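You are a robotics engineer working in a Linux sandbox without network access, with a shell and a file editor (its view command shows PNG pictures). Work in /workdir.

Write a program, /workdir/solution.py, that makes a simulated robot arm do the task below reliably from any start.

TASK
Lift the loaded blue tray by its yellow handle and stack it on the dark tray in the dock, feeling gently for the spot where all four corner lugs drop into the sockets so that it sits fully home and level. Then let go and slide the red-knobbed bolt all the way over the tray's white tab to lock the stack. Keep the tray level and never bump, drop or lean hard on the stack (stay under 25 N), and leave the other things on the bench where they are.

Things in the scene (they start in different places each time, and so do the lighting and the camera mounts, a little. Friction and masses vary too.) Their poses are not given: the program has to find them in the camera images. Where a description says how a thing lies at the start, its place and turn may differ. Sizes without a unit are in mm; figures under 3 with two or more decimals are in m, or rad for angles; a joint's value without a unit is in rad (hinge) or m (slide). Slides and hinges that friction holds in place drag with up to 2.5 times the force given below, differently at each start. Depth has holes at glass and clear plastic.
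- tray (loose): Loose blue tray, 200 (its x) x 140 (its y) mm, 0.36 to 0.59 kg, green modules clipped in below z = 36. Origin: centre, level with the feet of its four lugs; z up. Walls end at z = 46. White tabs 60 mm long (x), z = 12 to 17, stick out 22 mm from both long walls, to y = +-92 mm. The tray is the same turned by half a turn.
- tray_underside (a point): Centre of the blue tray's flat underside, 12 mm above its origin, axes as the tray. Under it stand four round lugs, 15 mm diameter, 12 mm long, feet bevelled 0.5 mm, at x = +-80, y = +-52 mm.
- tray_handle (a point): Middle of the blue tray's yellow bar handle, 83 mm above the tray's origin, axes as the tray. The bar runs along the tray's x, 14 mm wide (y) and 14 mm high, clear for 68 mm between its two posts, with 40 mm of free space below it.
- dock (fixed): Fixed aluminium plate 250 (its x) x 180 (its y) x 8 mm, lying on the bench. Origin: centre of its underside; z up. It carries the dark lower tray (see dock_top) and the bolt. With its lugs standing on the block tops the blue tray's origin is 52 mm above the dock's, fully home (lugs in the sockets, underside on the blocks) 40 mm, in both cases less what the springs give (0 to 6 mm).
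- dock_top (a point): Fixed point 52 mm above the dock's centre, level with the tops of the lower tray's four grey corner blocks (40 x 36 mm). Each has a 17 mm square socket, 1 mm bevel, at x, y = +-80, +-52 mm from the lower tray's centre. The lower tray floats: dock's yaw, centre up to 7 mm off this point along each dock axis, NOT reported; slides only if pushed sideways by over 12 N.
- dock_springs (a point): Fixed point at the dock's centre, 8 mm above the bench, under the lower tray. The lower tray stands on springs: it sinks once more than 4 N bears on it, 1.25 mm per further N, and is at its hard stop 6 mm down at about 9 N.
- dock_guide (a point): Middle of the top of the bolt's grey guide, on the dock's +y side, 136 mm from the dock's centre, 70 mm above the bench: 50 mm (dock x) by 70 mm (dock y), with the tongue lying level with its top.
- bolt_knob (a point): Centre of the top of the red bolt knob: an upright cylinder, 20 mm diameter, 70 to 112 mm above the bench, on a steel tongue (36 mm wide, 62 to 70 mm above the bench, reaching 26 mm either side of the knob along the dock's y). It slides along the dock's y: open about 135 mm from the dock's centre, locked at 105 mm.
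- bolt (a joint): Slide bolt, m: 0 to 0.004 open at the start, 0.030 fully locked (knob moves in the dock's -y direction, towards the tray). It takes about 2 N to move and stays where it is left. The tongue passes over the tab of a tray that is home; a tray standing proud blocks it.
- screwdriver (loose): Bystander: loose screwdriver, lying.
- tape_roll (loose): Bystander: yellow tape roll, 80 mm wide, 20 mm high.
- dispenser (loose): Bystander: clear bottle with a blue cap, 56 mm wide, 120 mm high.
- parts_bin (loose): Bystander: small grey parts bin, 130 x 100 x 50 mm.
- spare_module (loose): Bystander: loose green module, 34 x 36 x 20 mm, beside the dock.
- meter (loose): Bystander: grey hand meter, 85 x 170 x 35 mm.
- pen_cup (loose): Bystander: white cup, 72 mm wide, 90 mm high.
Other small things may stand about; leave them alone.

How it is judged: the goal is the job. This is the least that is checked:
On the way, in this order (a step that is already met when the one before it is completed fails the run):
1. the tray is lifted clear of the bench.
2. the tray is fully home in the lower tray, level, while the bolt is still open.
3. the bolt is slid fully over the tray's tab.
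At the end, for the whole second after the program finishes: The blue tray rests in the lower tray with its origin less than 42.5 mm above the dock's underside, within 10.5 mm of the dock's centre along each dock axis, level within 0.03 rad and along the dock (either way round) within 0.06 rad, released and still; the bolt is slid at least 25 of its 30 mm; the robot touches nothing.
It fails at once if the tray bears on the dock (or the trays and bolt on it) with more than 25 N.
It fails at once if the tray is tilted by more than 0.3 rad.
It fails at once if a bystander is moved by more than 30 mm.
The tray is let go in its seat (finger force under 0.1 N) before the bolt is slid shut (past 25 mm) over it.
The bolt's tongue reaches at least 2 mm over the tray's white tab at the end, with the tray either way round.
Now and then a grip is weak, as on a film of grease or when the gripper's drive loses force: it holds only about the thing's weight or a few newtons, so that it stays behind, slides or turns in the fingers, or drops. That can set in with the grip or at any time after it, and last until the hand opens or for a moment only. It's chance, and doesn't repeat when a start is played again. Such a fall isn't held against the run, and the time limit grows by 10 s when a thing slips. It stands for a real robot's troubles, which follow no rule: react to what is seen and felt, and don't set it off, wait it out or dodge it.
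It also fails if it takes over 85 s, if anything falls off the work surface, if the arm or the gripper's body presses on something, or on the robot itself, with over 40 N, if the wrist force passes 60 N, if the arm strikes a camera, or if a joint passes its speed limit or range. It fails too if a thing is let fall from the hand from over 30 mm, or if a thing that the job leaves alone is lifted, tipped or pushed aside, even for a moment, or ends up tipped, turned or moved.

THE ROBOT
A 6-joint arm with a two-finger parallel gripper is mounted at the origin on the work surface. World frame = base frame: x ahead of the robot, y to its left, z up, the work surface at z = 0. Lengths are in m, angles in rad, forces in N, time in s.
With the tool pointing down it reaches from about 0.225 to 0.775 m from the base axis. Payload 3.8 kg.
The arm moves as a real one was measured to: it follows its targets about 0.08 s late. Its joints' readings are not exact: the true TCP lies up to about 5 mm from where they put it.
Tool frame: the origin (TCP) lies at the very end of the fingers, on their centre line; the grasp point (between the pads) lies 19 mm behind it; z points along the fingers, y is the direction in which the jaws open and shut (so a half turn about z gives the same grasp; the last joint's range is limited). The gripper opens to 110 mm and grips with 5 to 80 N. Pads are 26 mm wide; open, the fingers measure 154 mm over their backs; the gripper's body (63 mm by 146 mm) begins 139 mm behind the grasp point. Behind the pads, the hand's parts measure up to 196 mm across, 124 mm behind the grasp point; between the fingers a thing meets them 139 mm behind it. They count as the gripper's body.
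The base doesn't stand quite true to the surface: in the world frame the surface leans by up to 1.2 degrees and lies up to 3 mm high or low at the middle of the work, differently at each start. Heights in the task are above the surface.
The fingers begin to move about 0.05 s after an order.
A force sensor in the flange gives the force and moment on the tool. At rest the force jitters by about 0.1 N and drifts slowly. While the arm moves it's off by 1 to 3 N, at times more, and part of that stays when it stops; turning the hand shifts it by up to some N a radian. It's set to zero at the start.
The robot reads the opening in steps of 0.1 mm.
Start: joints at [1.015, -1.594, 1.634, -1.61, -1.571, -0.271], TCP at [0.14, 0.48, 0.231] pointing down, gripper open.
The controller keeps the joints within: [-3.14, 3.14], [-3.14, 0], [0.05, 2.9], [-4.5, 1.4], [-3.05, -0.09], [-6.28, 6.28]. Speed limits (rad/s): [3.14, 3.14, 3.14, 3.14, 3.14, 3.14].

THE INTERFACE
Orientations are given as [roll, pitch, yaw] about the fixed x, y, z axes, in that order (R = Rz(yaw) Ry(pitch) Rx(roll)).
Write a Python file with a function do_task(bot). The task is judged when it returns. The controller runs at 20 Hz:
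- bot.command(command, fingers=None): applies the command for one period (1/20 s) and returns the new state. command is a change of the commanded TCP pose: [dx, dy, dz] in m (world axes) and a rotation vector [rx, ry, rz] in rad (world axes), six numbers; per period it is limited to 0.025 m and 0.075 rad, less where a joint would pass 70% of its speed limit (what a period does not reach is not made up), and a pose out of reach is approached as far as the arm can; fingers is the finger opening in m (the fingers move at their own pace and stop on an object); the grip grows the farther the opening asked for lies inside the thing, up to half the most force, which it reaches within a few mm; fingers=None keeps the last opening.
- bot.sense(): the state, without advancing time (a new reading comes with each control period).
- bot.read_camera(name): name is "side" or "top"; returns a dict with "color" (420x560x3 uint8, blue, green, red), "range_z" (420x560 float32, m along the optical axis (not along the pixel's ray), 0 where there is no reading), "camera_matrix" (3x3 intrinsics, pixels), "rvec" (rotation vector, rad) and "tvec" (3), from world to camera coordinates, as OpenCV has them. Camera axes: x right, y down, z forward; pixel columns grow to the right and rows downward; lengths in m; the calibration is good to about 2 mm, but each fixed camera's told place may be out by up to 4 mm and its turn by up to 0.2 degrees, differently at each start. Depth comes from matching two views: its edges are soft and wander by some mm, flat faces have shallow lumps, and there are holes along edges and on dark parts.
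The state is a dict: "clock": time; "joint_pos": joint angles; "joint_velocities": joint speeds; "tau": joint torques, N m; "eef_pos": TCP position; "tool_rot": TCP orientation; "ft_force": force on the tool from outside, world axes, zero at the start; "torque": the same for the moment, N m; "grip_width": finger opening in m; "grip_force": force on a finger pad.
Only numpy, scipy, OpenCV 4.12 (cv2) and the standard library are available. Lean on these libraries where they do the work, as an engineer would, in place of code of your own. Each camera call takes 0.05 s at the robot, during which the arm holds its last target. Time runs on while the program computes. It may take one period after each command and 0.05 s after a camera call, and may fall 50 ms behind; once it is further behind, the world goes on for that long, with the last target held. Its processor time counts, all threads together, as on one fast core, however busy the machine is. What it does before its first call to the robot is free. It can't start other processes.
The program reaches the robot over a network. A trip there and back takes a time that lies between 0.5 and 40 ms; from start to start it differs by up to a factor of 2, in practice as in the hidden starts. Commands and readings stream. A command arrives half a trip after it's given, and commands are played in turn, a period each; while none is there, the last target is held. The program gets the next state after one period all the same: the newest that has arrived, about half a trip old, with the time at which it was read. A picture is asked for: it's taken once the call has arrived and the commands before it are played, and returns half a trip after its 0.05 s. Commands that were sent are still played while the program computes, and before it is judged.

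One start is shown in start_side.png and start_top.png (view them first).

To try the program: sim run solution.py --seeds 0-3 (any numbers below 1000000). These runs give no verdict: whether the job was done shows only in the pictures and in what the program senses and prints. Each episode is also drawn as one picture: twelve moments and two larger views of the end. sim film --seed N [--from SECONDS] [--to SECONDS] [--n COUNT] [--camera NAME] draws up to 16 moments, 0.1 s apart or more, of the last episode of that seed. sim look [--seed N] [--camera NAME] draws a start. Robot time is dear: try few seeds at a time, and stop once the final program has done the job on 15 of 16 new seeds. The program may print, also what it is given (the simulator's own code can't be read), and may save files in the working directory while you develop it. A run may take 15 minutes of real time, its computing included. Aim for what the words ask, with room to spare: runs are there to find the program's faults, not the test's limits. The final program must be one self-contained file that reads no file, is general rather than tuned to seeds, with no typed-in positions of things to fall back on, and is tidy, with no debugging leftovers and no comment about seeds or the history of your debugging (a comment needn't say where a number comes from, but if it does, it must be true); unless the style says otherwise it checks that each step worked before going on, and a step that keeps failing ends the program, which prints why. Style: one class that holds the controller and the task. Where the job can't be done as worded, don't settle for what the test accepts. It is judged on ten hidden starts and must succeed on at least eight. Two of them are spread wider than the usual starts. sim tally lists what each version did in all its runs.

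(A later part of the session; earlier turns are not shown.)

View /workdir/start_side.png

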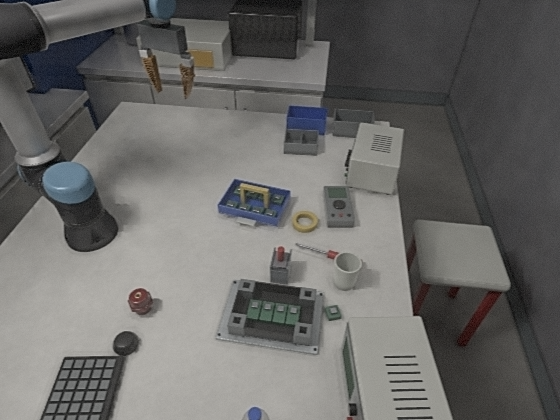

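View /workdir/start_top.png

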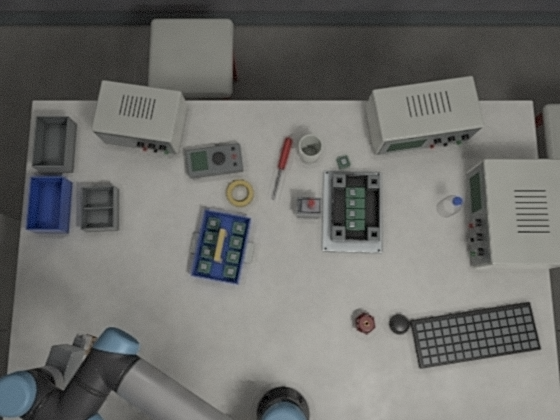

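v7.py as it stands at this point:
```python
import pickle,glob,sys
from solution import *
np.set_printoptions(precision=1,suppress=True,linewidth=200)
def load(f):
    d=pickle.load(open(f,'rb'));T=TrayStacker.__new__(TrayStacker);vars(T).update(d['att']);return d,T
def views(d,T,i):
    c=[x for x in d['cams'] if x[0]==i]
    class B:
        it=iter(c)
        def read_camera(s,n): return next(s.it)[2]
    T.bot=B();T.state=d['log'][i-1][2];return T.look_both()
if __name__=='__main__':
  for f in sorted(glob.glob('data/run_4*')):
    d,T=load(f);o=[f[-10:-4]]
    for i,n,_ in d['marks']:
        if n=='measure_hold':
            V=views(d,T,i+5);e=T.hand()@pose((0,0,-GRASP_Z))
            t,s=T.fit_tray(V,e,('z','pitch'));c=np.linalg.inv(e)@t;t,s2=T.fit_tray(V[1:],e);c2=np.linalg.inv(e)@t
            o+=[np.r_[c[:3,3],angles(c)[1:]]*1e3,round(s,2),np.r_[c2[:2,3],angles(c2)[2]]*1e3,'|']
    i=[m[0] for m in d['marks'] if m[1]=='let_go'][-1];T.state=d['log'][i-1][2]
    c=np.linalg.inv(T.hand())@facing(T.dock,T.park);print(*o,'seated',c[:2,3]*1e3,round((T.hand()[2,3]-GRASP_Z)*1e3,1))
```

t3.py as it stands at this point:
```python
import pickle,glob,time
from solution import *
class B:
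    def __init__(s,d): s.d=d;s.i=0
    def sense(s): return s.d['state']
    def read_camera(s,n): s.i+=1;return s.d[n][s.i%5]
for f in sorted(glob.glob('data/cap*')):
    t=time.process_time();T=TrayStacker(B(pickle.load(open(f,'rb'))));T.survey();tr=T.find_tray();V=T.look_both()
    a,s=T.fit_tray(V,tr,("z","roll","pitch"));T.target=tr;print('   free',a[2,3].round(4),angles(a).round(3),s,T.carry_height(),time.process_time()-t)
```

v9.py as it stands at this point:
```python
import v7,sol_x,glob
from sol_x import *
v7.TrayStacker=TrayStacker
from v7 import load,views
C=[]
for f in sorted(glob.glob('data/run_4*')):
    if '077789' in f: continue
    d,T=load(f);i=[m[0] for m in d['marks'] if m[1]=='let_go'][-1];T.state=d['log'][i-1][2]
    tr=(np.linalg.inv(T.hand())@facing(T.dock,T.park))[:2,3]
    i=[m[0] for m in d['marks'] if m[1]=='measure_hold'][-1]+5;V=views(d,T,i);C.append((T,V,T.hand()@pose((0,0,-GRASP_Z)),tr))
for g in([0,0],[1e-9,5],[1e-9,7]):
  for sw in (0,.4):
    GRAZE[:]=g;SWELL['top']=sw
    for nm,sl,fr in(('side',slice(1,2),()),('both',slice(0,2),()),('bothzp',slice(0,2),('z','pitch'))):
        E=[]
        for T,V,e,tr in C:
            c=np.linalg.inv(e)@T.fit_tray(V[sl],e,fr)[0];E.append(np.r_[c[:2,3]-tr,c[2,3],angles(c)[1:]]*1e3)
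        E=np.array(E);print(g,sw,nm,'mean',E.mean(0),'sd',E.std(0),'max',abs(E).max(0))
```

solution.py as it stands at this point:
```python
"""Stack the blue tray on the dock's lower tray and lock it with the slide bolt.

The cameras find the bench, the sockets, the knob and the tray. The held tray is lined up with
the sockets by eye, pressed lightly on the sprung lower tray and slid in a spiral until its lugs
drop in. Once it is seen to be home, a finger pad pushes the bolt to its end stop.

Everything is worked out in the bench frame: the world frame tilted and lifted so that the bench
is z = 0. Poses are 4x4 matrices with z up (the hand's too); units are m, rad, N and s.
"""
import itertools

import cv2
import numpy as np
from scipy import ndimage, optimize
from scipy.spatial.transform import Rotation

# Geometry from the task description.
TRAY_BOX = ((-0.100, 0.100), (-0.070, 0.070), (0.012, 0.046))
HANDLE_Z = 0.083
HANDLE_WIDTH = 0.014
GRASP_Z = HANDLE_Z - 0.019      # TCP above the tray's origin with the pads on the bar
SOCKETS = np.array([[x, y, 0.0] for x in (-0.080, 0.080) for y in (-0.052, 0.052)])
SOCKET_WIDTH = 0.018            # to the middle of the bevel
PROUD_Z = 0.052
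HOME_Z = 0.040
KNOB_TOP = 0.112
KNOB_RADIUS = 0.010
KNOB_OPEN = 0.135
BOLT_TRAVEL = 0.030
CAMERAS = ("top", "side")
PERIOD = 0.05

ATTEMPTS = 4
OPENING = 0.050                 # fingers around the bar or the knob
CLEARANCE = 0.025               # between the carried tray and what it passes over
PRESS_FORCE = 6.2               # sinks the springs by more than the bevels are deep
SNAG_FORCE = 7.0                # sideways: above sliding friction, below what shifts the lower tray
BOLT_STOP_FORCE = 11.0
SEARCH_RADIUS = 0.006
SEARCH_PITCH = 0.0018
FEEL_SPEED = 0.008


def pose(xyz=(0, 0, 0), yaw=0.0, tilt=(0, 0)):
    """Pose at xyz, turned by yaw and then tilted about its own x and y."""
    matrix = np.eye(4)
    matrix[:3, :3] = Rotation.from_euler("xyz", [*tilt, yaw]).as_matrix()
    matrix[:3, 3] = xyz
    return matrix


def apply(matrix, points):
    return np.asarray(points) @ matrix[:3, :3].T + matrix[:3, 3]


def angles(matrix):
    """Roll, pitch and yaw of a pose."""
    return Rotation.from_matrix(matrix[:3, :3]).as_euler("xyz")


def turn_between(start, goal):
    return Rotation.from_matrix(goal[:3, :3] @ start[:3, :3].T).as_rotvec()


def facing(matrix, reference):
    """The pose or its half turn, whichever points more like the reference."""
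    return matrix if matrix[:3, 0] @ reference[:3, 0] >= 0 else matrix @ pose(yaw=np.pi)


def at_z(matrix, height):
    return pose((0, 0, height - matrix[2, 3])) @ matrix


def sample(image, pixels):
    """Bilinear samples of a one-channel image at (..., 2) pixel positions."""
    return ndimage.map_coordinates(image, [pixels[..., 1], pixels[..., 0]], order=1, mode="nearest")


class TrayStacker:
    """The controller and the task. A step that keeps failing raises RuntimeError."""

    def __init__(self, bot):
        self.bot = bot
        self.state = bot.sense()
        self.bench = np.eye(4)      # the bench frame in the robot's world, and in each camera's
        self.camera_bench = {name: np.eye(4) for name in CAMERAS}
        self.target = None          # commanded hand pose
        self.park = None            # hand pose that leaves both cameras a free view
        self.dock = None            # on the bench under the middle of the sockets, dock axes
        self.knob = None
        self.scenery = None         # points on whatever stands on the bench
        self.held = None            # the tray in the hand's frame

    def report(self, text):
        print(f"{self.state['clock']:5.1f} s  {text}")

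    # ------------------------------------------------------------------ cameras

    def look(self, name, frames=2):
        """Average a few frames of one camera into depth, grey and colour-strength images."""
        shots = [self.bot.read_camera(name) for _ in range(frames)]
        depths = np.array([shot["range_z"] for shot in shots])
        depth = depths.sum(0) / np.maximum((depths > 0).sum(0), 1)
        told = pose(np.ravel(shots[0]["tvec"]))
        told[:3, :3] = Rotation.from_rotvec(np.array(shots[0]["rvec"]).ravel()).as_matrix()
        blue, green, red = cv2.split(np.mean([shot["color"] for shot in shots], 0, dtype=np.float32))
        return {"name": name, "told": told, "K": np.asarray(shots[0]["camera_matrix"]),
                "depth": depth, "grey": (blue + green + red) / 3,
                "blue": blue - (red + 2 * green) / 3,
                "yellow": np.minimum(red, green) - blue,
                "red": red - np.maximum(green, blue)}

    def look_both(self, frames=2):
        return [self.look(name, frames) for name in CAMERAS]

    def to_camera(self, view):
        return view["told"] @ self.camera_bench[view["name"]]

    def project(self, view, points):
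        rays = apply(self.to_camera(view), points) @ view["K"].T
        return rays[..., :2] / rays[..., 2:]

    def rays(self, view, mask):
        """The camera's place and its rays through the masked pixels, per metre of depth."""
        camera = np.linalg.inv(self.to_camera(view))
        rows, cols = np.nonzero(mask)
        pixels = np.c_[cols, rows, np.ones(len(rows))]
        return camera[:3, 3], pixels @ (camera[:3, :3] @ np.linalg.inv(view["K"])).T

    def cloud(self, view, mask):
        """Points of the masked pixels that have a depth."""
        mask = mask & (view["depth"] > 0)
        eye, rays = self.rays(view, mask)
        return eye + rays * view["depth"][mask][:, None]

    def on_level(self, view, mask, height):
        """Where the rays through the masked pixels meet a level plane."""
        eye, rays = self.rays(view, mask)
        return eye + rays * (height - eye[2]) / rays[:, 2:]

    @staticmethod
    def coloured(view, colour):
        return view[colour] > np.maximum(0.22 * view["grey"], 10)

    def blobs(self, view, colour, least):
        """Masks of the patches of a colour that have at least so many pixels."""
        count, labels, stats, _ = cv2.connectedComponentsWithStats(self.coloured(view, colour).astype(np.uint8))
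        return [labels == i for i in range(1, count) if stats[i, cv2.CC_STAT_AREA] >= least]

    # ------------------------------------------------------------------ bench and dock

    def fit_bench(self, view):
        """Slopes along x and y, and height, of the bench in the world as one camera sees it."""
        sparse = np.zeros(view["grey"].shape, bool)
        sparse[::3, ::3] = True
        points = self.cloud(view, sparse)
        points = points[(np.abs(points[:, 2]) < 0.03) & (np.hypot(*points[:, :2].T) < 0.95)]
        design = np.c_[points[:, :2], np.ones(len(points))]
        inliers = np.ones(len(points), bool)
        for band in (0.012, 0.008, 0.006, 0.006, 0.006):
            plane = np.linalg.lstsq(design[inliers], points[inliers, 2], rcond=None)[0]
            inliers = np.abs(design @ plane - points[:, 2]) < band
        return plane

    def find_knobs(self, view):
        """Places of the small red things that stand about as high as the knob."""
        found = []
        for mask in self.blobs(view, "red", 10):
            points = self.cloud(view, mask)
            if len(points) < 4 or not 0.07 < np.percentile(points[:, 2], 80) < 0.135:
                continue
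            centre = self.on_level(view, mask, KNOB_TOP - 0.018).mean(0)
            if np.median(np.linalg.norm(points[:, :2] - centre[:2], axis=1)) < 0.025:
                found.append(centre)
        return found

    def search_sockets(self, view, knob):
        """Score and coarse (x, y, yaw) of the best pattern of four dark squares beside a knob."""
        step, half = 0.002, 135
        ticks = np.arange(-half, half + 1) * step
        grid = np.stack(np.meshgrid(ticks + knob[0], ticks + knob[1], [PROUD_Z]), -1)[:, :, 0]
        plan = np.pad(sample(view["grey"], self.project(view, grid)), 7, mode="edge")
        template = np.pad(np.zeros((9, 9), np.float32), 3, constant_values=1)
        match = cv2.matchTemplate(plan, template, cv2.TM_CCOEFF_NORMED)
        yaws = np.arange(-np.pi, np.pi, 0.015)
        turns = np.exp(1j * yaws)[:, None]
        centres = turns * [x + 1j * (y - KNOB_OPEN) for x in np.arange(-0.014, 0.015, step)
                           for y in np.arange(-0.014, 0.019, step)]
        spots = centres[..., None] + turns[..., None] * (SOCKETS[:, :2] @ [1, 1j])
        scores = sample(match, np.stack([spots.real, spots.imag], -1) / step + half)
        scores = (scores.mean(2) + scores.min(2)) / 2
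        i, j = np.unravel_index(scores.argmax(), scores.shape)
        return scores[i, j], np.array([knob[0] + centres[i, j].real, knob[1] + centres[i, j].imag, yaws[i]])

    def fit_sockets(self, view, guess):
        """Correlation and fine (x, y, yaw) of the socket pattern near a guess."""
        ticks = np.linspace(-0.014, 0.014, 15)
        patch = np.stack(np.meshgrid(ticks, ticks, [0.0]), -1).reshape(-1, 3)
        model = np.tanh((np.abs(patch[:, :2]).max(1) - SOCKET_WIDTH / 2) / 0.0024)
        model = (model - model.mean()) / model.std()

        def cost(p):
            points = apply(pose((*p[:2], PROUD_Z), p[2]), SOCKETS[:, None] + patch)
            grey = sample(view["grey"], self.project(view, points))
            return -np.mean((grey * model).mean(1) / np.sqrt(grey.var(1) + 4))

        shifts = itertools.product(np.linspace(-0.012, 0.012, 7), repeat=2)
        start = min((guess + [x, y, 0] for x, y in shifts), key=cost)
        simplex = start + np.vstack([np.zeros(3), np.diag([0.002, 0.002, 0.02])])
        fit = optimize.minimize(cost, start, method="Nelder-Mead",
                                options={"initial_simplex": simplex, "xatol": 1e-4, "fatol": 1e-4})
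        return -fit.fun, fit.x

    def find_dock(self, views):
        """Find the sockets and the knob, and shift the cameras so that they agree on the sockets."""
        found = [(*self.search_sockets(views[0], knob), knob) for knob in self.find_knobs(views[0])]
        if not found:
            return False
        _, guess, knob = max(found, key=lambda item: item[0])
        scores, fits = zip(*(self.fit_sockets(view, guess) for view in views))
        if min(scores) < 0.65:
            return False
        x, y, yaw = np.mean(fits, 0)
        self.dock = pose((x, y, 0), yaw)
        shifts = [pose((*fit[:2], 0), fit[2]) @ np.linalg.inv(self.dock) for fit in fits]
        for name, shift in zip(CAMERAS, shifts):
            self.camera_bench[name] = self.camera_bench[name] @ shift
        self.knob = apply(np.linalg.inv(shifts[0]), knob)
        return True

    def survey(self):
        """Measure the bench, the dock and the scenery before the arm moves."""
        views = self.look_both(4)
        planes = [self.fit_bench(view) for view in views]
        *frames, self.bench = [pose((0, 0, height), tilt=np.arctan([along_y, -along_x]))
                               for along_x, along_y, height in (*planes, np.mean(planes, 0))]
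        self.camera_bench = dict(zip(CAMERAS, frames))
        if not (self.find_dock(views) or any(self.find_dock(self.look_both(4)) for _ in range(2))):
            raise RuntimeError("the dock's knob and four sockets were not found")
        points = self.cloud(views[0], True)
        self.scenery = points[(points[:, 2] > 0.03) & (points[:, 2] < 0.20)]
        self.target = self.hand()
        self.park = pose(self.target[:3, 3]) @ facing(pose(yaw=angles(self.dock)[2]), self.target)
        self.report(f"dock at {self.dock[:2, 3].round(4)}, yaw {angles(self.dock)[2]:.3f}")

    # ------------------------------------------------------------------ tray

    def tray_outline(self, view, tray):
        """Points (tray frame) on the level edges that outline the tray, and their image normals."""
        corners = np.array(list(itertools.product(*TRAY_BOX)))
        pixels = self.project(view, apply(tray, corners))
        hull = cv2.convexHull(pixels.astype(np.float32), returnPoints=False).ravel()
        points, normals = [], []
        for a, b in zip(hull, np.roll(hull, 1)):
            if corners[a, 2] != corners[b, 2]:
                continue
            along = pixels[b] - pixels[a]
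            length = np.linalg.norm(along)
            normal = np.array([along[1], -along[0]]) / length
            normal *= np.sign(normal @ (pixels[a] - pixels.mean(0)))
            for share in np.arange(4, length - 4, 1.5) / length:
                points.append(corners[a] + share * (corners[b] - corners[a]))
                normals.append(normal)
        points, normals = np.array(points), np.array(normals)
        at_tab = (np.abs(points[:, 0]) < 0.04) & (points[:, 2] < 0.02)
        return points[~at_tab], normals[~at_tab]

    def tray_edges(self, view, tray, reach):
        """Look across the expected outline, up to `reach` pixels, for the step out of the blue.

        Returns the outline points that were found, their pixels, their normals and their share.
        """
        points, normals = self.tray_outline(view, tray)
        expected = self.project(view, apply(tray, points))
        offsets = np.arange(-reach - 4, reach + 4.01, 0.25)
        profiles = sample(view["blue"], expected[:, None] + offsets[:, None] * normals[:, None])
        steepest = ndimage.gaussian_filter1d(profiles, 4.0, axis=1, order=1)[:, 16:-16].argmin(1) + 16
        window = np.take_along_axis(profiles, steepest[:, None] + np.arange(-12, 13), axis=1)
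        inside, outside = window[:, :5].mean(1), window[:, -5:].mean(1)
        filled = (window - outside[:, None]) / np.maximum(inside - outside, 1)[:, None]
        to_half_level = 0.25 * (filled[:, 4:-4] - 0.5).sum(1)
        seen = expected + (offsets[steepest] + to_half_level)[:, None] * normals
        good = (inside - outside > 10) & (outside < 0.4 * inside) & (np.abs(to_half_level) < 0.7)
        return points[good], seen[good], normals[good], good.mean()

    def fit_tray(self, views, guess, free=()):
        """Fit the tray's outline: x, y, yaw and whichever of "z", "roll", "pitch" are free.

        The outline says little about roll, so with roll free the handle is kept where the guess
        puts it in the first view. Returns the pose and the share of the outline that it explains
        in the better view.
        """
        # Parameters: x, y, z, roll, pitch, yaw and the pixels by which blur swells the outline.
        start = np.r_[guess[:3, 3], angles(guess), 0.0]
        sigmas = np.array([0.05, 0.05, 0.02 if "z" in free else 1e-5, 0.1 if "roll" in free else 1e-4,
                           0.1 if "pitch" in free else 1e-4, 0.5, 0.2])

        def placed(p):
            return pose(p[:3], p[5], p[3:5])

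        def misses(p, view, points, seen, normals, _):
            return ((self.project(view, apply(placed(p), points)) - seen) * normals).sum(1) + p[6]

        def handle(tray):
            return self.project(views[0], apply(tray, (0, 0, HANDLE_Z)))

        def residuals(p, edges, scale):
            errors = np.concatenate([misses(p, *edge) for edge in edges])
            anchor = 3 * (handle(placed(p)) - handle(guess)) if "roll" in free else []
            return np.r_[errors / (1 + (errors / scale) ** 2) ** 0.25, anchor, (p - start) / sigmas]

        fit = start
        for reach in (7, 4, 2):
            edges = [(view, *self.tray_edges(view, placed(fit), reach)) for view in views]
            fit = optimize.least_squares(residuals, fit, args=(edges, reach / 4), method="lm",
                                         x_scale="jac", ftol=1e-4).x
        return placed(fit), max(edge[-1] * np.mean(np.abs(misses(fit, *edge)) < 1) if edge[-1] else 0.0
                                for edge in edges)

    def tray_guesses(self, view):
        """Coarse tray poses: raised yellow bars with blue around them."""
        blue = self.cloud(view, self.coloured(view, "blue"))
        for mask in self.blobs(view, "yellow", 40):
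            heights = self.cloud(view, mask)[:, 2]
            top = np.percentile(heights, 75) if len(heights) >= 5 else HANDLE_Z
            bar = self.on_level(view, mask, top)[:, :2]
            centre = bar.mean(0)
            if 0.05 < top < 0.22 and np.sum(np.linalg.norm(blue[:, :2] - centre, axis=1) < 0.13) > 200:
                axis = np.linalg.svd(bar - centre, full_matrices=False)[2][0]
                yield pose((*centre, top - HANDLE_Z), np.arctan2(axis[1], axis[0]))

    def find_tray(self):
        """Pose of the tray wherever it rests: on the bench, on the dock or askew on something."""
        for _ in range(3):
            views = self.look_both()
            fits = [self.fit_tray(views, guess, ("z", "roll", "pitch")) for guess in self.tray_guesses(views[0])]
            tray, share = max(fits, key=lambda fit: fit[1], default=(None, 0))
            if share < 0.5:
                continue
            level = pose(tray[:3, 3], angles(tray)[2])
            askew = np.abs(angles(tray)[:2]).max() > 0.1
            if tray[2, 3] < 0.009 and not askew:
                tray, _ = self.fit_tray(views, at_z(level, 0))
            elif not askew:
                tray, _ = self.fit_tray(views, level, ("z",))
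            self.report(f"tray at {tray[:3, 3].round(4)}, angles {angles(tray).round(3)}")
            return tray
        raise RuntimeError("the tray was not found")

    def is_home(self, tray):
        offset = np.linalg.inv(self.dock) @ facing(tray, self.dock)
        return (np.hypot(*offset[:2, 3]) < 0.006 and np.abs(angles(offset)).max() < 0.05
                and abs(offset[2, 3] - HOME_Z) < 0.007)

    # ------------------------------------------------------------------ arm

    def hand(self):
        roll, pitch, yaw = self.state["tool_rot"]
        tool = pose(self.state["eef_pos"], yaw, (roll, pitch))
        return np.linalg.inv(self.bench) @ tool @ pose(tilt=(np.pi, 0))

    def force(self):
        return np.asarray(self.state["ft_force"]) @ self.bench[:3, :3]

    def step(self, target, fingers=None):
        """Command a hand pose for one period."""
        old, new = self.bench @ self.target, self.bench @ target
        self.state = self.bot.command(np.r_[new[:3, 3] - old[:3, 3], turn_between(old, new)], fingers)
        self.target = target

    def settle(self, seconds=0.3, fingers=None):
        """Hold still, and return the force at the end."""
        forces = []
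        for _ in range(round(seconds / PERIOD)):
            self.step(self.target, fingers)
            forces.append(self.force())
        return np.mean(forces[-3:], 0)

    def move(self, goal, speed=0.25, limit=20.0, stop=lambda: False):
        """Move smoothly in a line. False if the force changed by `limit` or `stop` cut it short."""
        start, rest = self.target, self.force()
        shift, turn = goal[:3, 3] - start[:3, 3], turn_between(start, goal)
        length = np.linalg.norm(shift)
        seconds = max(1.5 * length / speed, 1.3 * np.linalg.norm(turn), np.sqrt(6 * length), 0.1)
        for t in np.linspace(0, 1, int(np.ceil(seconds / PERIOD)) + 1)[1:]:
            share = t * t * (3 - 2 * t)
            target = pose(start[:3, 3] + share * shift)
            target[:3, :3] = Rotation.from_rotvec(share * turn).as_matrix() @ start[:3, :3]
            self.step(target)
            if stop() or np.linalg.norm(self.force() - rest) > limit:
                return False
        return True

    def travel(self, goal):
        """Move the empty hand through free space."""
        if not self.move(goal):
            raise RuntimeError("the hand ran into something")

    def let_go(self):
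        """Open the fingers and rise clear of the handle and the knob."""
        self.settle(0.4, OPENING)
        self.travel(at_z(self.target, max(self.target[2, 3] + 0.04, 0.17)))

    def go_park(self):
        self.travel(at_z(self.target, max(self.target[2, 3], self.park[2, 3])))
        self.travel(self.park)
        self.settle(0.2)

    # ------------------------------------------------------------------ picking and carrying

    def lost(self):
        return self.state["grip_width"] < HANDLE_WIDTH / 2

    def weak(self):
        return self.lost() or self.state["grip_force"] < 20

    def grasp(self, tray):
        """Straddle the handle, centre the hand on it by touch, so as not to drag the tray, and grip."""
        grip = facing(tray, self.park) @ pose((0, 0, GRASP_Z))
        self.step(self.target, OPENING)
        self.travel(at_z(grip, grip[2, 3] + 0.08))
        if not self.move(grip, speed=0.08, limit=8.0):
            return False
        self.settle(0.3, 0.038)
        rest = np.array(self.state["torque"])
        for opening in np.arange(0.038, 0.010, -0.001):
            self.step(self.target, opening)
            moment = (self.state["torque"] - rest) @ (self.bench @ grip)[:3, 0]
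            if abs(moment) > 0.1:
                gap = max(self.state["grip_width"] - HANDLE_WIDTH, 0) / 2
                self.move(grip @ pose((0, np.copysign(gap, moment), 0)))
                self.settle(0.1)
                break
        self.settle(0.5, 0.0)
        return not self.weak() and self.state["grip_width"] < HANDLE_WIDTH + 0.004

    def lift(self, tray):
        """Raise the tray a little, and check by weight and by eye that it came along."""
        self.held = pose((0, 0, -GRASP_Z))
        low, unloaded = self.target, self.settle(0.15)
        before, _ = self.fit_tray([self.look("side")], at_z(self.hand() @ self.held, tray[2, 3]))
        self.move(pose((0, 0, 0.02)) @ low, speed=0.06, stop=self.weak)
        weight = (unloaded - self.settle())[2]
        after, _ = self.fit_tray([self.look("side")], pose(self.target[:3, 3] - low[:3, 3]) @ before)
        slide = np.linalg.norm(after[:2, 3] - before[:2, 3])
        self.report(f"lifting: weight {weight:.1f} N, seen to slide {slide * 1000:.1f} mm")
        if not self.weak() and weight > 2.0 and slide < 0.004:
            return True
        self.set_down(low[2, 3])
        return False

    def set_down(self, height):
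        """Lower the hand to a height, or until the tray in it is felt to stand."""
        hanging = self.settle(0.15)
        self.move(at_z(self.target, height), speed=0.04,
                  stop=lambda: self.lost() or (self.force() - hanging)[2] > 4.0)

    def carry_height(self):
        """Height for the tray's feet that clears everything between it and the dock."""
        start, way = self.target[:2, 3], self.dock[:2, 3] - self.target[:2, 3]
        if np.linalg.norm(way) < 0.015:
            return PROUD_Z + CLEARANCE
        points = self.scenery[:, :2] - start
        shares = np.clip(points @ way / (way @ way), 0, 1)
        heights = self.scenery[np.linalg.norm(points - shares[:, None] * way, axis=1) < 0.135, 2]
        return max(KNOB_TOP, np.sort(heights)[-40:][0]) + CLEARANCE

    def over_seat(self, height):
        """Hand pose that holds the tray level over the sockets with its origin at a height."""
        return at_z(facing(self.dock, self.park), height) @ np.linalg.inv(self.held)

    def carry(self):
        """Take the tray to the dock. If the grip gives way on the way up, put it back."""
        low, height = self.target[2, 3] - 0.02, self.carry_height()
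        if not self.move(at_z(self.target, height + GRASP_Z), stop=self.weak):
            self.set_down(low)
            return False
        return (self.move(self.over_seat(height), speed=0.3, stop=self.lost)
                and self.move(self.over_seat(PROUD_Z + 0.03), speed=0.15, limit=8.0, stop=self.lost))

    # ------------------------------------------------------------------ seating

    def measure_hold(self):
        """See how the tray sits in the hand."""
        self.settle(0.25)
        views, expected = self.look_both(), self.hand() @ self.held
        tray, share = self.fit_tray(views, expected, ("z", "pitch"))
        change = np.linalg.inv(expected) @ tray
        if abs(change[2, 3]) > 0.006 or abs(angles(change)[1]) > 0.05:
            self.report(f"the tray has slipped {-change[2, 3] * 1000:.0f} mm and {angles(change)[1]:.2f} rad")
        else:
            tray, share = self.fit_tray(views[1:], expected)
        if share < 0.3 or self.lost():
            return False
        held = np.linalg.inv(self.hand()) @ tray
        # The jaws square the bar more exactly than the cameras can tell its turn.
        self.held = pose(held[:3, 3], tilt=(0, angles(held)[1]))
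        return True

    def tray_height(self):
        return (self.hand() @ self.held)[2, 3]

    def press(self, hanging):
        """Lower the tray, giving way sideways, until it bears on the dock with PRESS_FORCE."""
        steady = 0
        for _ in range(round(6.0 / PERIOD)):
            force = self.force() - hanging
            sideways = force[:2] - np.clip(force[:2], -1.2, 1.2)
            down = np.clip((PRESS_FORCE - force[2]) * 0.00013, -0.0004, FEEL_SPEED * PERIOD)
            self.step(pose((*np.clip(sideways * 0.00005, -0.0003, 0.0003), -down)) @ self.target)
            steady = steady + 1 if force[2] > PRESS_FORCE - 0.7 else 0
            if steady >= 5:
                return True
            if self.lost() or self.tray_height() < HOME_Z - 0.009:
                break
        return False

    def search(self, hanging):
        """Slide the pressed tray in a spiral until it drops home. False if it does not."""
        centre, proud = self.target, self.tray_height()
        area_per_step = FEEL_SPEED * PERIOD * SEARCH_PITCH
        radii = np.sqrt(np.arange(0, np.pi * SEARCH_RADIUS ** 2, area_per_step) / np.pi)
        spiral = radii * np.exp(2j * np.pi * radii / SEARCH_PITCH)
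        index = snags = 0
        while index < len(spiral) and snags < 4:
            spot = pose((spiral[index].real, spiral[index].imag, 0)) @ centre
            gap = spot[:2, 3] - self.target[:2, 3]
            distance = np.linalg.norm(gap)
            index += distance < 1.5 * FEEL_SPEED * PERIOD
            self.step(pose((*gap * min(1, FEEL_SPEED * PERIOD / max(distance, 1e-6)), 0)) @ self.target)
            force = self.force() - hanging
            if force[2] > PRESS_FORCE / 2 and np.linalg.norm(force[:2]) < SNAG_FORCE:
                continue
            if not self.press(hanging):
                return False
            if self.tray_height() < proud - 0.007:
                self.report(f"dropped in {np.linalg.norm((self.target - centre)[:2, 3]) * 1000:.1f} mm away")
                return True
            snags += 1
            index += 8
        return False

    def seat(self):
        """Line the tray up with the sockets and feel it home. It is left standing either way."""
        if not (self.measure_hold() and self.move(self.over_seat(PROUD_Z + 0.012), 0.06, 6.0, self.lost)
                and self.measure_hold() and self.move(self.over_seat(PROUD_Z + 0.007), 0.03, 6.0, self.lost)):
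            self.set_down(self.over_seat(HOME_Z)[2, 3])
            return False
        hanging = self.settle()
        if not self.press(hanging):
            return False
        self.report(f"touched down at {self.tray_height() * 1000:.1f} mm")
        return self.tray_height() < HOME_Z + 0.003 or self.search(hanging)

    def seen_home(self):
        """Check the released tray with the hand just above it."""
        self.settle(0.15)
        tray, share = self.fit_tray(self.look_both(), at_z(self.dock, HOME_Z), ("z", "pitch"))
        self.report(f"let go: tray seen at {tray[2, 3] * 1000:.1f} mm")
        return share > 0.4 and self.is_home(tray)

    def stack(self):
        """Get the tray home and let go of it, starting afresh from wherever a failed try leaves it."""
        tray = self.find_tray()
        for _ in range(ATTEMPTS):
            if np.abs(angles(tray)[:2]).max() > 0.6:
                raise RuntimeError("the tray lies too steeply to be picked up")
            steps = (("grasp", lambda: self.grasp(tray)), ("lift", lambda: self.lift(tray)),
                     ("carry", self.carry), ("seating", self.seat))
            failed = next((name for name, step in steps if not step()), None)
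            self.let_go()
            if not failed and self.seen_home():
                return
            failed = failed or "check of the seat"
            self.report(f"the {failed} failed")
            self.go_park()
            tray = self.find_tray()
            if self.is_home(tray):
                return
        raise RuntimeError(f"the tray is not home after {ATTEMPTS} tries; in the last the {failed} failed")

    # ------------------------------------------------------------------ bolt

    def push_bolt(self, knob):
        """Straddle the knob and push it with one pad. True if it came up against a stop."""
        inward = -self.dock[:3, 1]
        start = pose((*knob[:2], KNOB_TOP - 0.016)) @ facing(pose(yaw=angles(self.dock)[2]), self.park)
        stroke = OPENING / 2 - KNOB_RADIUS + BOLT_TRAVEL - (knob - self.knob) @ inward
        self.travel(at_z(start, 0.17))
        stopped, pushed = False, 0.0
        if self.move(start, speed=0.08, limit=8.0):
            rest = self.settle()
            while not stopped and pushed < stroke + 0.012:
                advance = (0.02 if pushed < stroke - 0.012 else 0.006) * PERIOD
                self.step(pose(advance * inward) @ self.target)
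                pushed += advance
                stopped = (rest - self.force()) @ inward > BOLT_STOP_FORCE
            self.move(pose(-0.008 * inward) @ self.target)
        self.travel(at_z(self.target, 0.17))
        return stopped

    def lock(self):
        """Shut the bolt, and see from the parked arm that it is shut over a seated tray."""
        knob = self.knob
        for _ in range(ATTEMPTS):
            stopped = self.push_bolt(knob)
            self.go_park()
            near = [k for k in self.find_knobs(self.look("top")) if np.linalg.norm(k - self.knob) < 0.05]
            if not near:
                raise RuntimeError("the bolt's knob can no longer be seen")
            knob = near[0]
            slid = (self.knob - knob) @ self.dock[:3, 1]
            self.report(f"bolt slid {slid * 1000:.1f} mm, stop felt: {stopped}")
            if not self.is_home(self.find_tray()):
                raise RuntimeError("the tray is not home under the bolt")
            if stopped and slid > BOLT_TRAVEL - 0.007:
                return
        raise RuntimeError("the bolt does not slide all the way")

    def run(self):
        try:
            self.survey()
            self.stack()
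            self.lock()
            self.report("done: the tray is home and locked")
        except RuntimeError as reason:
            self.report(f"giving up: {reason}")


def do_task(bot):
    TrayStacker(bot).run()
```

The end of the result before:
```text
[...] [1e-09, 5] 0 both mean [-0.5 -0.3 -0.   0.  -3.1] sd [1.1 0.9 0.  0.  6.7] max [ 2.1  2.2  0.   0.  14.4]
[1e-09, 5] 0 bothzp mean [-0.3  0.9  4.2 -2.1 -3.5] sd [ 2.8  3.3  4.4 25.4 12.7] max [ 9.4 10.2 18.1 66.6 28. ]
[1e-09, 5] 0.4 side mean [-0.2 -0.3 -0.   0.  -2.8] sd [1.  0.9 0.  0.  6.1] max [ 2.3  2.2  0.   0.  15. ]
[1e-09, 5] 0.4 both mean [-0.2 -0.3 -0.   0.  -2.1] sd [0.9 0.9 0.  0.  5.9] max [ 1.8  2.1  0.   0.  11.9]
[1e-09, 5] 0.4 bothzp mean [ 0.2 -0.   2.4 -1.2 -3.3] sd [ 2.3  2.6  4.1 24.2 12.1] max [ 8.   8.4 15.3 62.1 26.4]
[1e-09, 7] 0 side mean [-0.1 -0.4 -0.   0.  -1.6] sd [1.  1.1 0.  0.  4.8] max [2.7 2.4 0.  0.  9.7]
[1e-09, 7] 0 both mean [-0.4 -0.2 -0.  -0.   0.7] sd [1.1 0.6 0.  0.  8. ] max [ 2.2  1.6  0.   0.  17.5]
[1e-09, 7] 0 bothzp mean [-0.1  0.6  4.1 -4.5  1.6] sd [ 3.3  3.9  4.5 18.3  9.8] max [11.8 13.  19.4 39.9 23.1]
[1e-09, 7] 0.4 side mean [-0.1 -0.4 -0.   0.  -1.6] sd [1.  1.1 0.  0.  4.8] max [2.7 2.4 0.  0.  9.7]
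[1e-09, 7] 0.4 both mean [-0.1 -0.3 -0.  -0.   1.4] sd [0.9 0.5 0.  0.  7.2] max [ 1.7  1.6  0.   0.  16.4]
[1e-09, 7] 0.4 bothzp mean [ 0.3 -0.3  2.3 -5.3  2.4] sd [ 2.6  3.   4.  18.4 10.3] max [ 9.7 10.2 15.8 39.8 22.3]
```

```bash
cd /workdir; python3 - <<'E'
s=open('solution.py').read()
def rep(a,b):
    global s
    assert s.count(a)==1,a
    s=s.replace(a,b)
rep('''ATTEMPTS = 4
''','''OUTLINE_SWELL = {"top": 0.4, "side": 0.0}   # pixels by which the tray looks too large
ATTEMPTS = 4
''')
rep("        # Parameters: x, y, z, roll, pitch, yaw and the pixels by which blur swells the outline.","        # Parameters: x, y, z, roll, pitch, yaw and any further swell of the outline.")
rep('''            return ((self.project(view, apply(placed(p), points)) - seen) * normals).sum(1) + p[6]
''','''            across = ((self.project(view, apply(placed(p), points)) - seen) * normals).sum(1)
            return across + OUTLINE_SWELL[view["name"]] + p[6]
''')
rep("abs(angles(change)[1]) > 0.05","abs(angles(change)[1]) > 0.08")
rep("self.fit_tray(views[1:], expected)","self.fit_tray(views, expected)")
rep("if min(scores) < 0.65:","if scores[0] < 0.65 or min(scores) < 0.45:")
a=s.index("    def set_down");b=s.index("    def carry_height")
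s=s[:a]+'''    def set_down(self, height):
        """Lower the hand to a height, the last stretch slowly and only until the tray is felt to stand."""
        if self.target[2, 3] > height + 0.04:
            self.move(at_z(self.target, height + 0.03), speed=0.15, limit=8.0, stop=self.lost)
        hanging = self.settle(0.2)
        while self.target[2, 3] > height and not self.lost() and (self.force() - hanging)[2] < 3.0:
            self.step(pose((0, 0, -FEEL_SPEED * PERIOD)) @ self.target)

'''+s[b:]
a=s.index("    def carry(self)");b=s.index("    # ------------------------------------------------------------------ seating")
s=s[:a]+'''    def carry(self):
        """Take the tray over the dock. If it is blocked, or the grip gives way early, put it back."""
        low, height = self.target[2, 3] - TRIAL_LIFT, self.carry_height()
        start = pose((*self.target[:2, 3], height + GRASP_Z), angles(self.target)[2])
        goal = self.over_seat(height)

        def giving_way():
            gone, left = (np.linalg.norm((self.target - end)[:2, 3]) for end in (start, goal))
            return self.lost() or (self.weak() and gone < left / 2)

        if self.move(start, stop=self.weak) and self.move(goal, speed=0.3, stop=giving_way):
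            return True
        self.move(at_z(start, self.target[2, 3]), stop=self.lost)
        self.set_down(low)
        return False

'''+s[b:]
rep("self.move(pose((0, 0, 0.02)) @ low","self.move(pose((0, 0, TRIAL_LIFT)) @ low")
rep("CLEARANCE = 0.025 ","TRIAL_LIFT = 0.020\nCLEARANCE = 0.025 ")
rep('''        if not (self.measure_hold() and self.move(self.over_seat(PROUD_Z + 0.012), 0.06, 6.0, self.lost)
                and self.measure_hold() and self.move(self.over_seat(PROUD_Z + 0.007), 0.03, 6.0, self.lost)):
            self.set_down(self.over_seat(HOME_Z)[2, 3])
            return False
''','''        for gap, speed, look in ((0.035, 0.15, True), (0.014, 0.06, True), (0.010, 0.03, False)):
            lowered = self.move(self.over_seat(PROUD_Z + gap), speed, limit=8.0, stop=self.lost)
            if not lowered or (look and not self.measure_hold()):
                self.set_down(self.over_seat(HOME_Z)[2, 3])
                return False
''')
rep("if self.tray_height() < proud - 0.007:","if self.tray_height() < max(proud - 0.0095, FELT_HOME_Z):")
rep("self.tray_height() < HOME_Z + 0.003 or","self.tray_height() < FELT_HOME_Z or")
rep("BOLT_STOP_FORCE = 11.0\n","FELT_HOME_Z = 0.043             # between home and proud, both sunk by PRESS_FORCE\nBOLT_STOP_FORCE = 11.0\n")
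open('solution.py','w').write(s)
E
cat > v10.py <<'E'
from v7 import *
for f in sorted(glob.glob('data/run_4*')):
    d,T=load(f);o=[]
    class B:
        def read_camera(s,n): return s.c
    T.bot=B();tops=[x[2] for x in d['cams'] if x[1]=='top']
    for c in(tops[0],tops[-1]):
        T.bot.c=c;v=T.look('top')
        for m in T.blobs(v,'red',5):
            if np.linalg.norm(T.on_level(v,m,.094).mean(0)-T.knob)<.05:
                p=T.cloud(v,m);o+=['knob px',m.sum(),len(p),'h',round(np.percentile(p[:,2],80)*1e3),'sat',round(float((v['red']/v['grey'])[m].max()),2)]
        for m in T.blobs(v,'yellow',10):
            p=T.cloud(v,m)
            if len(p) and .05<np.percentile(p[:,2],75)<.2:o+=['bar',m.sum(),len(p),round(float(np.percentile((v['yellow']/v['grey'])[m],90)),2)]
        o+=['|']
    print(*o,'grey',np.median(v['grey']))
E
python3 v10.py
```

```text
knob px 59 59 h 98 sat 0.8 bar 129 113 0.32 | knob px 58 58 h 100 sat 0.77 bar 198 171 0.4 | grey 109.0
knob px 70 65 h 104 sat 0.87 bar 198 138 0.47 | knob px 76 73 h 99 sat 0.9 bar 211 203 0.42 | grey 113.0
knob px 65 64 h 105 sat 0.81 bar 185 170 0.42 | knob px 60 60 h 106 sat 0.84 bar 210 187 0.41 | grey 123.333336
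knob px 55 51 h 100 sat 0.81 bar 206 181 0.41 | knob px 57 56 h 100 sat 0.82 bar 151 132 0.38 | grey 107.666664
knob px 44 44 h 109 sat 0.73 bar 183 175 0.43 | knob px 46 46 h 104 sat 0.71 bar 159 150 0.4 | grey 107.333336
knob px 49 45 h 102 sat 0.76 bar 168 158 0.35 | knob px 48 47 h 102 sat 0.7 bar 166 129 0.38 | grey 122.666664
knob px 52 45 h 99 sat 0.62 bar 191 162 0.37 | knob px 55 54 h 102 sat 0.64 bar 224 220 0.41 | grey 118.666664
knob px 53 53 h 104 sat 0.68 bar 69 69 0.27 | knob px 56 50 h 99 sat 0.69 bar 122 109 0.34 | grey 123.333336
knob px 55 53 h 105 sat 0.77 bar 133 121 0.34 | knob px 60 57 h 104 sat 0.76 bar 197 182 0.37 | grey 122.666664
knob px 39 38 h 102 sat 0.57 bar 151 139 0.34 | knob px 35 35 h 104 sat 0.56 bar 109 96 0.32 | grey 123.0
knob px 61 60 h 105 sat 0.81 bar 142 139 0.38 | knob px 67 59 h 108 sat 0.85 bar 169 159 0.38 | grey 112.0
knob px 66 64 h 102 sat 0.67 bar 128 96 0.3 | knob px 68 68 h 97 sat 0.68 bar 192 184 0.37 | grey 124.333336
knob px 53 44 h 109 sat 0.71 bar 140 114 0.37 | knob px 48 36 h 107 sat 0.75 bar 193 176 0.4 | grey 113.666664
knob px 43 43 h 107 sat 0.59 bar 147 79 0.32 | knob px 45 44 h 102 sat 0.62 bar 146 140 0.39 | grey 121.0
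knob px 49 49 h 99 sat 0.56 bar 135 112 0.36 | knob px 42 42 h 109 sat 0.52 bar 188 188 0.34 | grey 113.666664
knob px 47 45 h 99 sat 0.52 bar 149 124 0.32 | knob px 47 39 h 98 sat 0.53 bar 113 102 0.32 | grey 128.66667
/workdir/v10.py:11: RuntimeWarning: invalid value encountered in divide
  p=T.cloud(v,m);o+=['knob px',m.sum(),len(p),'h',round(np.percentile(p[:,2],80)*1e3),'sat',round(float((v['red']/v['grey'])[m].max()),2)]
/workdir/v10.py:14: RuntimeWarning: invalid value encountered in divide
  if len(p) and .05<np.percentile(p[:,2],75)<.2:o+=['bar',m.sum(),len(p),round(float(np.percentile((v['yellow']/v['grey'])[m],90)),2)]
```

```bash
cd /workdir; python3 - <<'E'
s=open('solution.py').read()
def rep(a,b):
    global s
    assert s.count(a)==1,a
    s=s.replace(a,b)
rep('''        blue, green, red = cv2.split(np.mean([shot["color"] for shot in shots], 0, dtype=np.float32))
''','''        colour = np.mean([shot["color"] for shot in shots], 0, dtype=np.float32)
        cast = np.median(colour[::8, ::8], axis=(0, 1))
        blue, green, red = cv2.split(colour * (cast.mean() / cast))
''')
rep("into depth, grey and colour-strength images.","into depth, grey and white-balanced colour images.")
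rep('np.maximum(0.22 * view["grey"], 10)','np.maximum(SATURATION[colour] * view["grey"], 10)')
rep("OUTLINE_SWELL = {",'SATURATION = {"blue": 0.16, "yellow": 0.14, "red": 0.22}\nOUTLINE_SWELL = {')
open('solution.py','w').write(s)
E
python3 v10.py 2>/dev/null; OMP_NUM_THREADS=1 python3 t3.py | grep -v dock
cat > inject.py <<'E'

# test only: loosen the fingers behind the program's back
_c=_Log.command
def _cmd(s,c,fingers=None):
    if not hasattr(s,'mode'):
        import os
        for k in MODES:
            try: os.close(os.open('/workdir/data/claim_'+k,os.O_CREAT|os.O_EXCL));s.mode=k;break
            except FileExistsError: pass
        print('MODE',s.mode);s.n=0
    mark,delay,dur={'rise':('carry',2,3),'early':('carry',24,3),'hover':('press',2,3),'slide':('carry',8,1),'slide2':('measure_hold',1,1),'late':('measure_hold',2,3),'lift':('lift',4,6)}[s.mode]
    i=[m[0] for m in s.marks if m[1]==mark]
    if i:
        k=len(s.log)-i[0]-delay
        if 0<=k<dur: fingers=0.0155 if dur==1 else 0.02
        elif k==dur: fingers=0.0
    if s.mode=='hover' and i and len(s.log)==i[0]: c=np.array(c)+[.005,-.005,0,0,0,0]
    return _c(s,c,fingers)
_Log.command=_cmd
E
rm -f data/claim_*; (cat solution.py logwrap.py inject.py; echo "MODES=['rise','hover','slide2','lift']") > dev_inject.py; sim run dev_inject.py --seeds 30-33 | grep -v -e 'dock at'
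```

```text
knob px 52 52 h 98 sat 0.77 bar 160 136 0.28 | knob px 49 49 h 102 sat 0.73 bar 211 181 0.37 bar 11 11 0.33 | grey 108.98456
knob px 67 62 h 104 sat 0.86 bar 221 151 0.44 bar 12 12 0.29 | knob px 66 63 h 100 sat 0.87 bar 233 222 0.4 bar 14 14 0.3 | grey 112.96762
knob px 61 60 h 105 sat 0.8 bar 200 180 0.4 bar 12 12 0.31 | knob px 55 55 h 107 sat 0.83 bar 236 205 0.39 bar 14 14 0.29 | grey 123.33065
knob px 48 45 h 101 sat 0.78 bar 215 187 0.38 | knob px 51 50 h 100 sat 0.78 bar 180 157 0.35 | grey 107.65411
knob px 42 42 h 109 sat 0.73 bar 209 197 0.4 | knob px 45 45 h 104 sat 0.7 bar 180 169 0.36 | grey 107.324036
knob px 49 45 h 102 sat 0.75 bar 195 184 0.31 | knob px 48 47 h 102 sat 0.7 bar 186 144 0.35 | grey 122.66129
knob px 45 38 h 101 sat 0.59 bar 192 162 0.33 | knob px 42 41 h 103 sat 0.59 bar 230 226 0.37 | grey 118.659966
knob px 52 52 h 104 sat 0.67 bar 122 116 0.25 | knob px 52 46 h 100 sat 0.68 bar 162 141 0.31 | grey 123.33065
knob px 51 49 h 106 sat 0.75 bar 179 158 0.33 bar 15 15 0.36 | knob px 50 47 h 105 sat 0.73 bar 219 202 0.35 bar 14 14 0.37 | grey 122.680695
knob px 34 34 h 102 sat 0.56 bar 182 167 0.32 | knob px 34 34 h 104 sat 0.55 bar 156 138 0.3 | grey 123.00187
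knob px 60 59 h 105 sat 0.79 bar 172 169 0.35 bar 10 10 0.41 | knob px 64 58 h 108 sat 0.83 bar 187 175 0.35 bar 10 10 0.44 | grey 112.0
knob px 61 59 h 103 sat 0.66 bar 179 130 0.3 | knob px 62 62 h 99 sat 0.66 bar 223 206 0.36 | grey 124.32077
knob px 41 32 h 110 sat 0.63 bar 153 122 0.33 | knob px 36 25 h 107 sat 0.66 bar 195 178 0.35 | grey 113.68313
knob px 38 38 h 107 sat 0.55 bar 192 99 0.32 | knob px 38 37 h 103 sat 0.57 bar 187 172 0.33 | grey 120.99389
knob px 40 40 h 100 sat 0.53 bar 153 127 0.32 | knob px 38 38 h 109 sat 0.5 bar 213 210 0.31 | grey 113.6321
knob px 43 42 h 99 sat 0.47 bar 162 133 0.27 | knob px 37 30 h 99 sat 0.48 bar 129 112 0.26 | grey 128.6624
  0.0 s  tray at [ 0.3907  0.2405 -0.    ], angles [ 0.    -0.    -2.974]
   free -0.0008 [ 0.011 -0.008 -2.972] 1.0 0.137 0.4426036550000001
  0.0 s  tray at [0.5594 0.21   0.    ], angles [-0.    -0.     2.586]
   free 0.0034 [-8.000e-03  1.000e-03  2.585e+00] 1.0 0.137 0.388213237
  0.0 s  tray at [ 0.518   0.2636 -0.    ], angles [ 0.    -0.     1.224]
   free -0.0011 [ 0.021 -0.004  1.226] 0.9646017699115044 0.137 0.38385137700000005
  0.0 s  tray at [0.4469 0.2313 0.    ], angles [-0.    -0.    -1.209]
   free 0.002 [-0.003 -0.007 -1.21 ] 1.0 0.137 0.36930288600000005
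  0.0 s  tray at [0.3609 0.2288 0.    ], angles [0.    0.    1.455]
   free 0.0004 [0.016 0.005 1.457] 1.0 0.137 0.50808784
  0.0 s  tray at [0.4519 0.1826 0.    ], angles [-0.   -0.   -2.41]
   free 0.0038 [ 1.000e-03 -6.000e-03 -2.407e+00] 0.9924242424242424 0.137 0.4104291070000001
  0.0 s  tray at [0.4511 0.312  0.    ], angles [-0.     0.    -2.218]
   free 0.0017 [ 3.000e-03  2.000e-03 -2.218e+00] 0.9774436090225563 0.137 0.39125235999999974
  0.0 s  tray at [0.5551 0.3342 0.    ], angles [ 0.    -0.    -2.846]
   free 0.0022 [ 0.004 -0.004 -2.846] 0.9210526315789473 0.137 0.407197542
seed 30: stopped at 44.44 s: the program stopped with an error, or used up its computing time (44.44 s)
  peaks (forces smoothed over 0.04 s; joint_speed as a share of its limit): {'wrist_N': 12.35, 'joint_speed': 0.32}
  printed:
    Traceback (most recent call last):
      File "/workdir/dev_inject.py", line 671, in do_task
        print(name);_pk.dump(dict(log=L.log,cams=L.cams,marks=L.marks,att={k:v for k,v in vars(T).items() if k not in('bot','dbg')}),open(name,'wb'))
                    ~~~~~~~~^^^^^^^^^^^^^^^^^^^^^^^^^^^^^^^^^^^^^^^^^^^^^^^^^^^^^^^^^^^^^^^^^^^^^^^^^^^^^^^^^^^^^^^^^^^^^^^^^^^^^^^^^^^^^^^^^^^^^^^^^
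    OSError: [Errno 27] File too large
      0.0 s  tray at [0.426  0.2117 0.    ], angles [0.    0.    2.409]
    MODE lift
      7.7 s  lifting: weight 0.8 N, seen to slide 4.0 mm
      9.3 s  the lift failed
     12.6 s  tray at [0.4257 0.2114 0.    ], angles [0.    0.    2.406]
     20.1 s  lifting: weight 4.4 N, seen to slide 0.5 mm
       held [  0.5  -0.5 -64. ]
       held [  0.8  -0.6 -64. ]
     29.6 s  touched down at 38.1 mm
     30.8 s  let go: tray seen at 42.0 mm
     44.1 s  bolt slid 28.2 mm, stop felt: True
     44.1 s  tray at [ 0.5946 -0.2339  0.0427], angles [ 0.   -0.   -3.09]
     44.1 s  done: the tray is home and locked
    /workdir/data/run_493131483685.pkl
seed 31: stopped at 62.65 s: the program stopped with an error, or used up its computing time (62.65 s, 0.07 s of it while the program computed)
  peaks (forces smoothed over 0.04 s; joint_speed as a share of its limit): {'wrist_N': 11.81, 'joint_speed': 0.35}
  printed:
    Traceback (most recent call last):
      File "/workdir/dev_inject.py", line 671, in do_task
        print(name);_pk.dump(dict(log=L.log,cams=L.cams,marks=L.marks,att={k:v for k,v in vars(T).items() if k not in('bot','dbg')}),open(name,'wb'))
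                    ~~~~~~~~^^^^^^^^^^^^^^^^^^^^^^^^^^^^^^^^^^^^^^^^^^^^^^^^^^^^^^^^^^^^^^^^^^^^^^^^^^^^^^^^^^^^^^^^^^^^^^^^^^^^^^^^^^^^^^^^^^^^^^^^^
    OSError: [Errno 27] File too large
      0.0 s  tray at [0.4252 0.1167 0.    ], angles [ 0.    -0.     2.352]
    MODE hover
      8.4 s  lifting: weight 5.7 N, seen to slide 1.1 mm
       held [  2.1   0.6 -64. ]
       held [  2.2   0.6 -64. ]
     14.6 s  touched down at 59.7 mm
     22.4 s  the seating failed
     28.3 s  tray at [ 0.5034 -0.285   0.0534], angles [-0.    -0.     3.087]
     38.2 s  lifting: weight 5.3 N, seen to slide 0.5 mm
       held [  5.1   0.9 -64. ]
       held [  5.3   1.3 -64. ]
     42.5 s  touched down at 52.7 mm
     49.1 s  dropped in 4.7 mm away
     50.3 s  let go: tray seen at 43.2 mm
     62.3 s  bolt slid 27.7 mm, stop felt: True
     62.3 s  tray at [ 0.5012 -0.2822  0.0418], angles [-0.    -0.     3.124]
     62.3 s  done: the tray is home and locked
    /workdir/data/run_493129302428.pkl
seed 32: stopped at 45.22 s: the program stopped with an error, or used up its computing time (45.22 s, 0.05 s of it while the program computed)
  peaks (forces smoothed over 0.04 s; joint_speed as a share of its limit): {'wrist_N': 11.64, 'joint_speed': 0.3}
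  printed:
    Traceback (most recent call last):
      File "/workdir/dev_inject.py", line 671, in do_task
        print(name);_pk.dump(dict(log=L.log,cams=L.cams,marks=L.marks,att={k:v for k,v in vars(T).items() if k not in('bot','dbg')}),open(name,'wb'))
                    ~~~~~~~~^^^^^^^^^^^^^^^^^^^^^^^^^^^^^^^^^^^^^^^^^^^^^^^^^^^^^^^^^^^^^^^^^^^^^^^^^^^^^^^^^^^^^^^^^^^^^^^^^^^^^^^^^^^^^^^^^^^^^^^^^
    OSError: [Errno 27] File too large
      0.0 s  tray at [0.5432 0.2297 0.    ], angles [-0.     0.     2.661]
    MODE rise
      8.3 s  lifting: weight 5.2 N, seen to slide 1.2 mm
      9.9 s  the carry failed
     13.6 s  tray at [0.5385 0.2316 0.    ], angles [-0.    -0.     2.638]
     21.4 s  lifting: weight 5.3 N, seen to slide 2.5 mm
       held [ -0.7  -6.7 -64. ]
       held [ -0.8  -7.3 -64. ]
     30.6 s  touched down at 37.8 mm
     31.8 s  let go: tray seen at 41.6 mm
     44.9 s  bolt slid 29.1 mm, stop felt: True
     44.9 s  tray at [ 0.4455 -0.1613  0.0432], angles [-0.     0.     3.033]
     44.9 s  done: the tray is home and locked
    /workdir/data/run_493121661403.pkl
seed 33: ran (42.98 s, 0.1 s of it while the program computed)
  peaks (forces smoothed over 0.04 s; joint_speed as a share of its limit): {'wrist_N': 11.36, 'joint_speed': 0.3}
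  printed:
      0.0 s  tray at [ 0.4492  0.3734 -0.    ], angles [-0.    -0.    -2.608]
    MODE slide2
      7.7 s  the grasp failed
     10.5 s  tray at [ 0.4488  0.3737 -0.    ], angles [-0.    -0.    -2.611]
     17.7 s  lifting: weight 6.2 N, seen to slide 2.5 mm
       held [  3.   -0.6 -64. ]
       held [  3.1  -0.6 -64. ]
     27.4 s  touched down at 38.4 mm
     28.6 s  let go: tray seen at 40.4 mm
     41.3 s  bolt slid 29.0 mm, stop felt: True
     41.3 s  tray at [ 0.5476 -0.1531  0.0423], angles [-0.     0.     2.992]
     41.3 s  done: the tray is home and locked
    /workdir/data/run_493145212088.pkl
seed 30 drawn, picture: /workdir/pics/film_32_30.png
seed 31 drawn, picture: /workdir/pics/film_32_31.png
seed 32 drawn, picture: /workdir/pics/film_32_32.png
seed 33 drawn, picture: /workdir/pics/film_32_33.png
4 run
```

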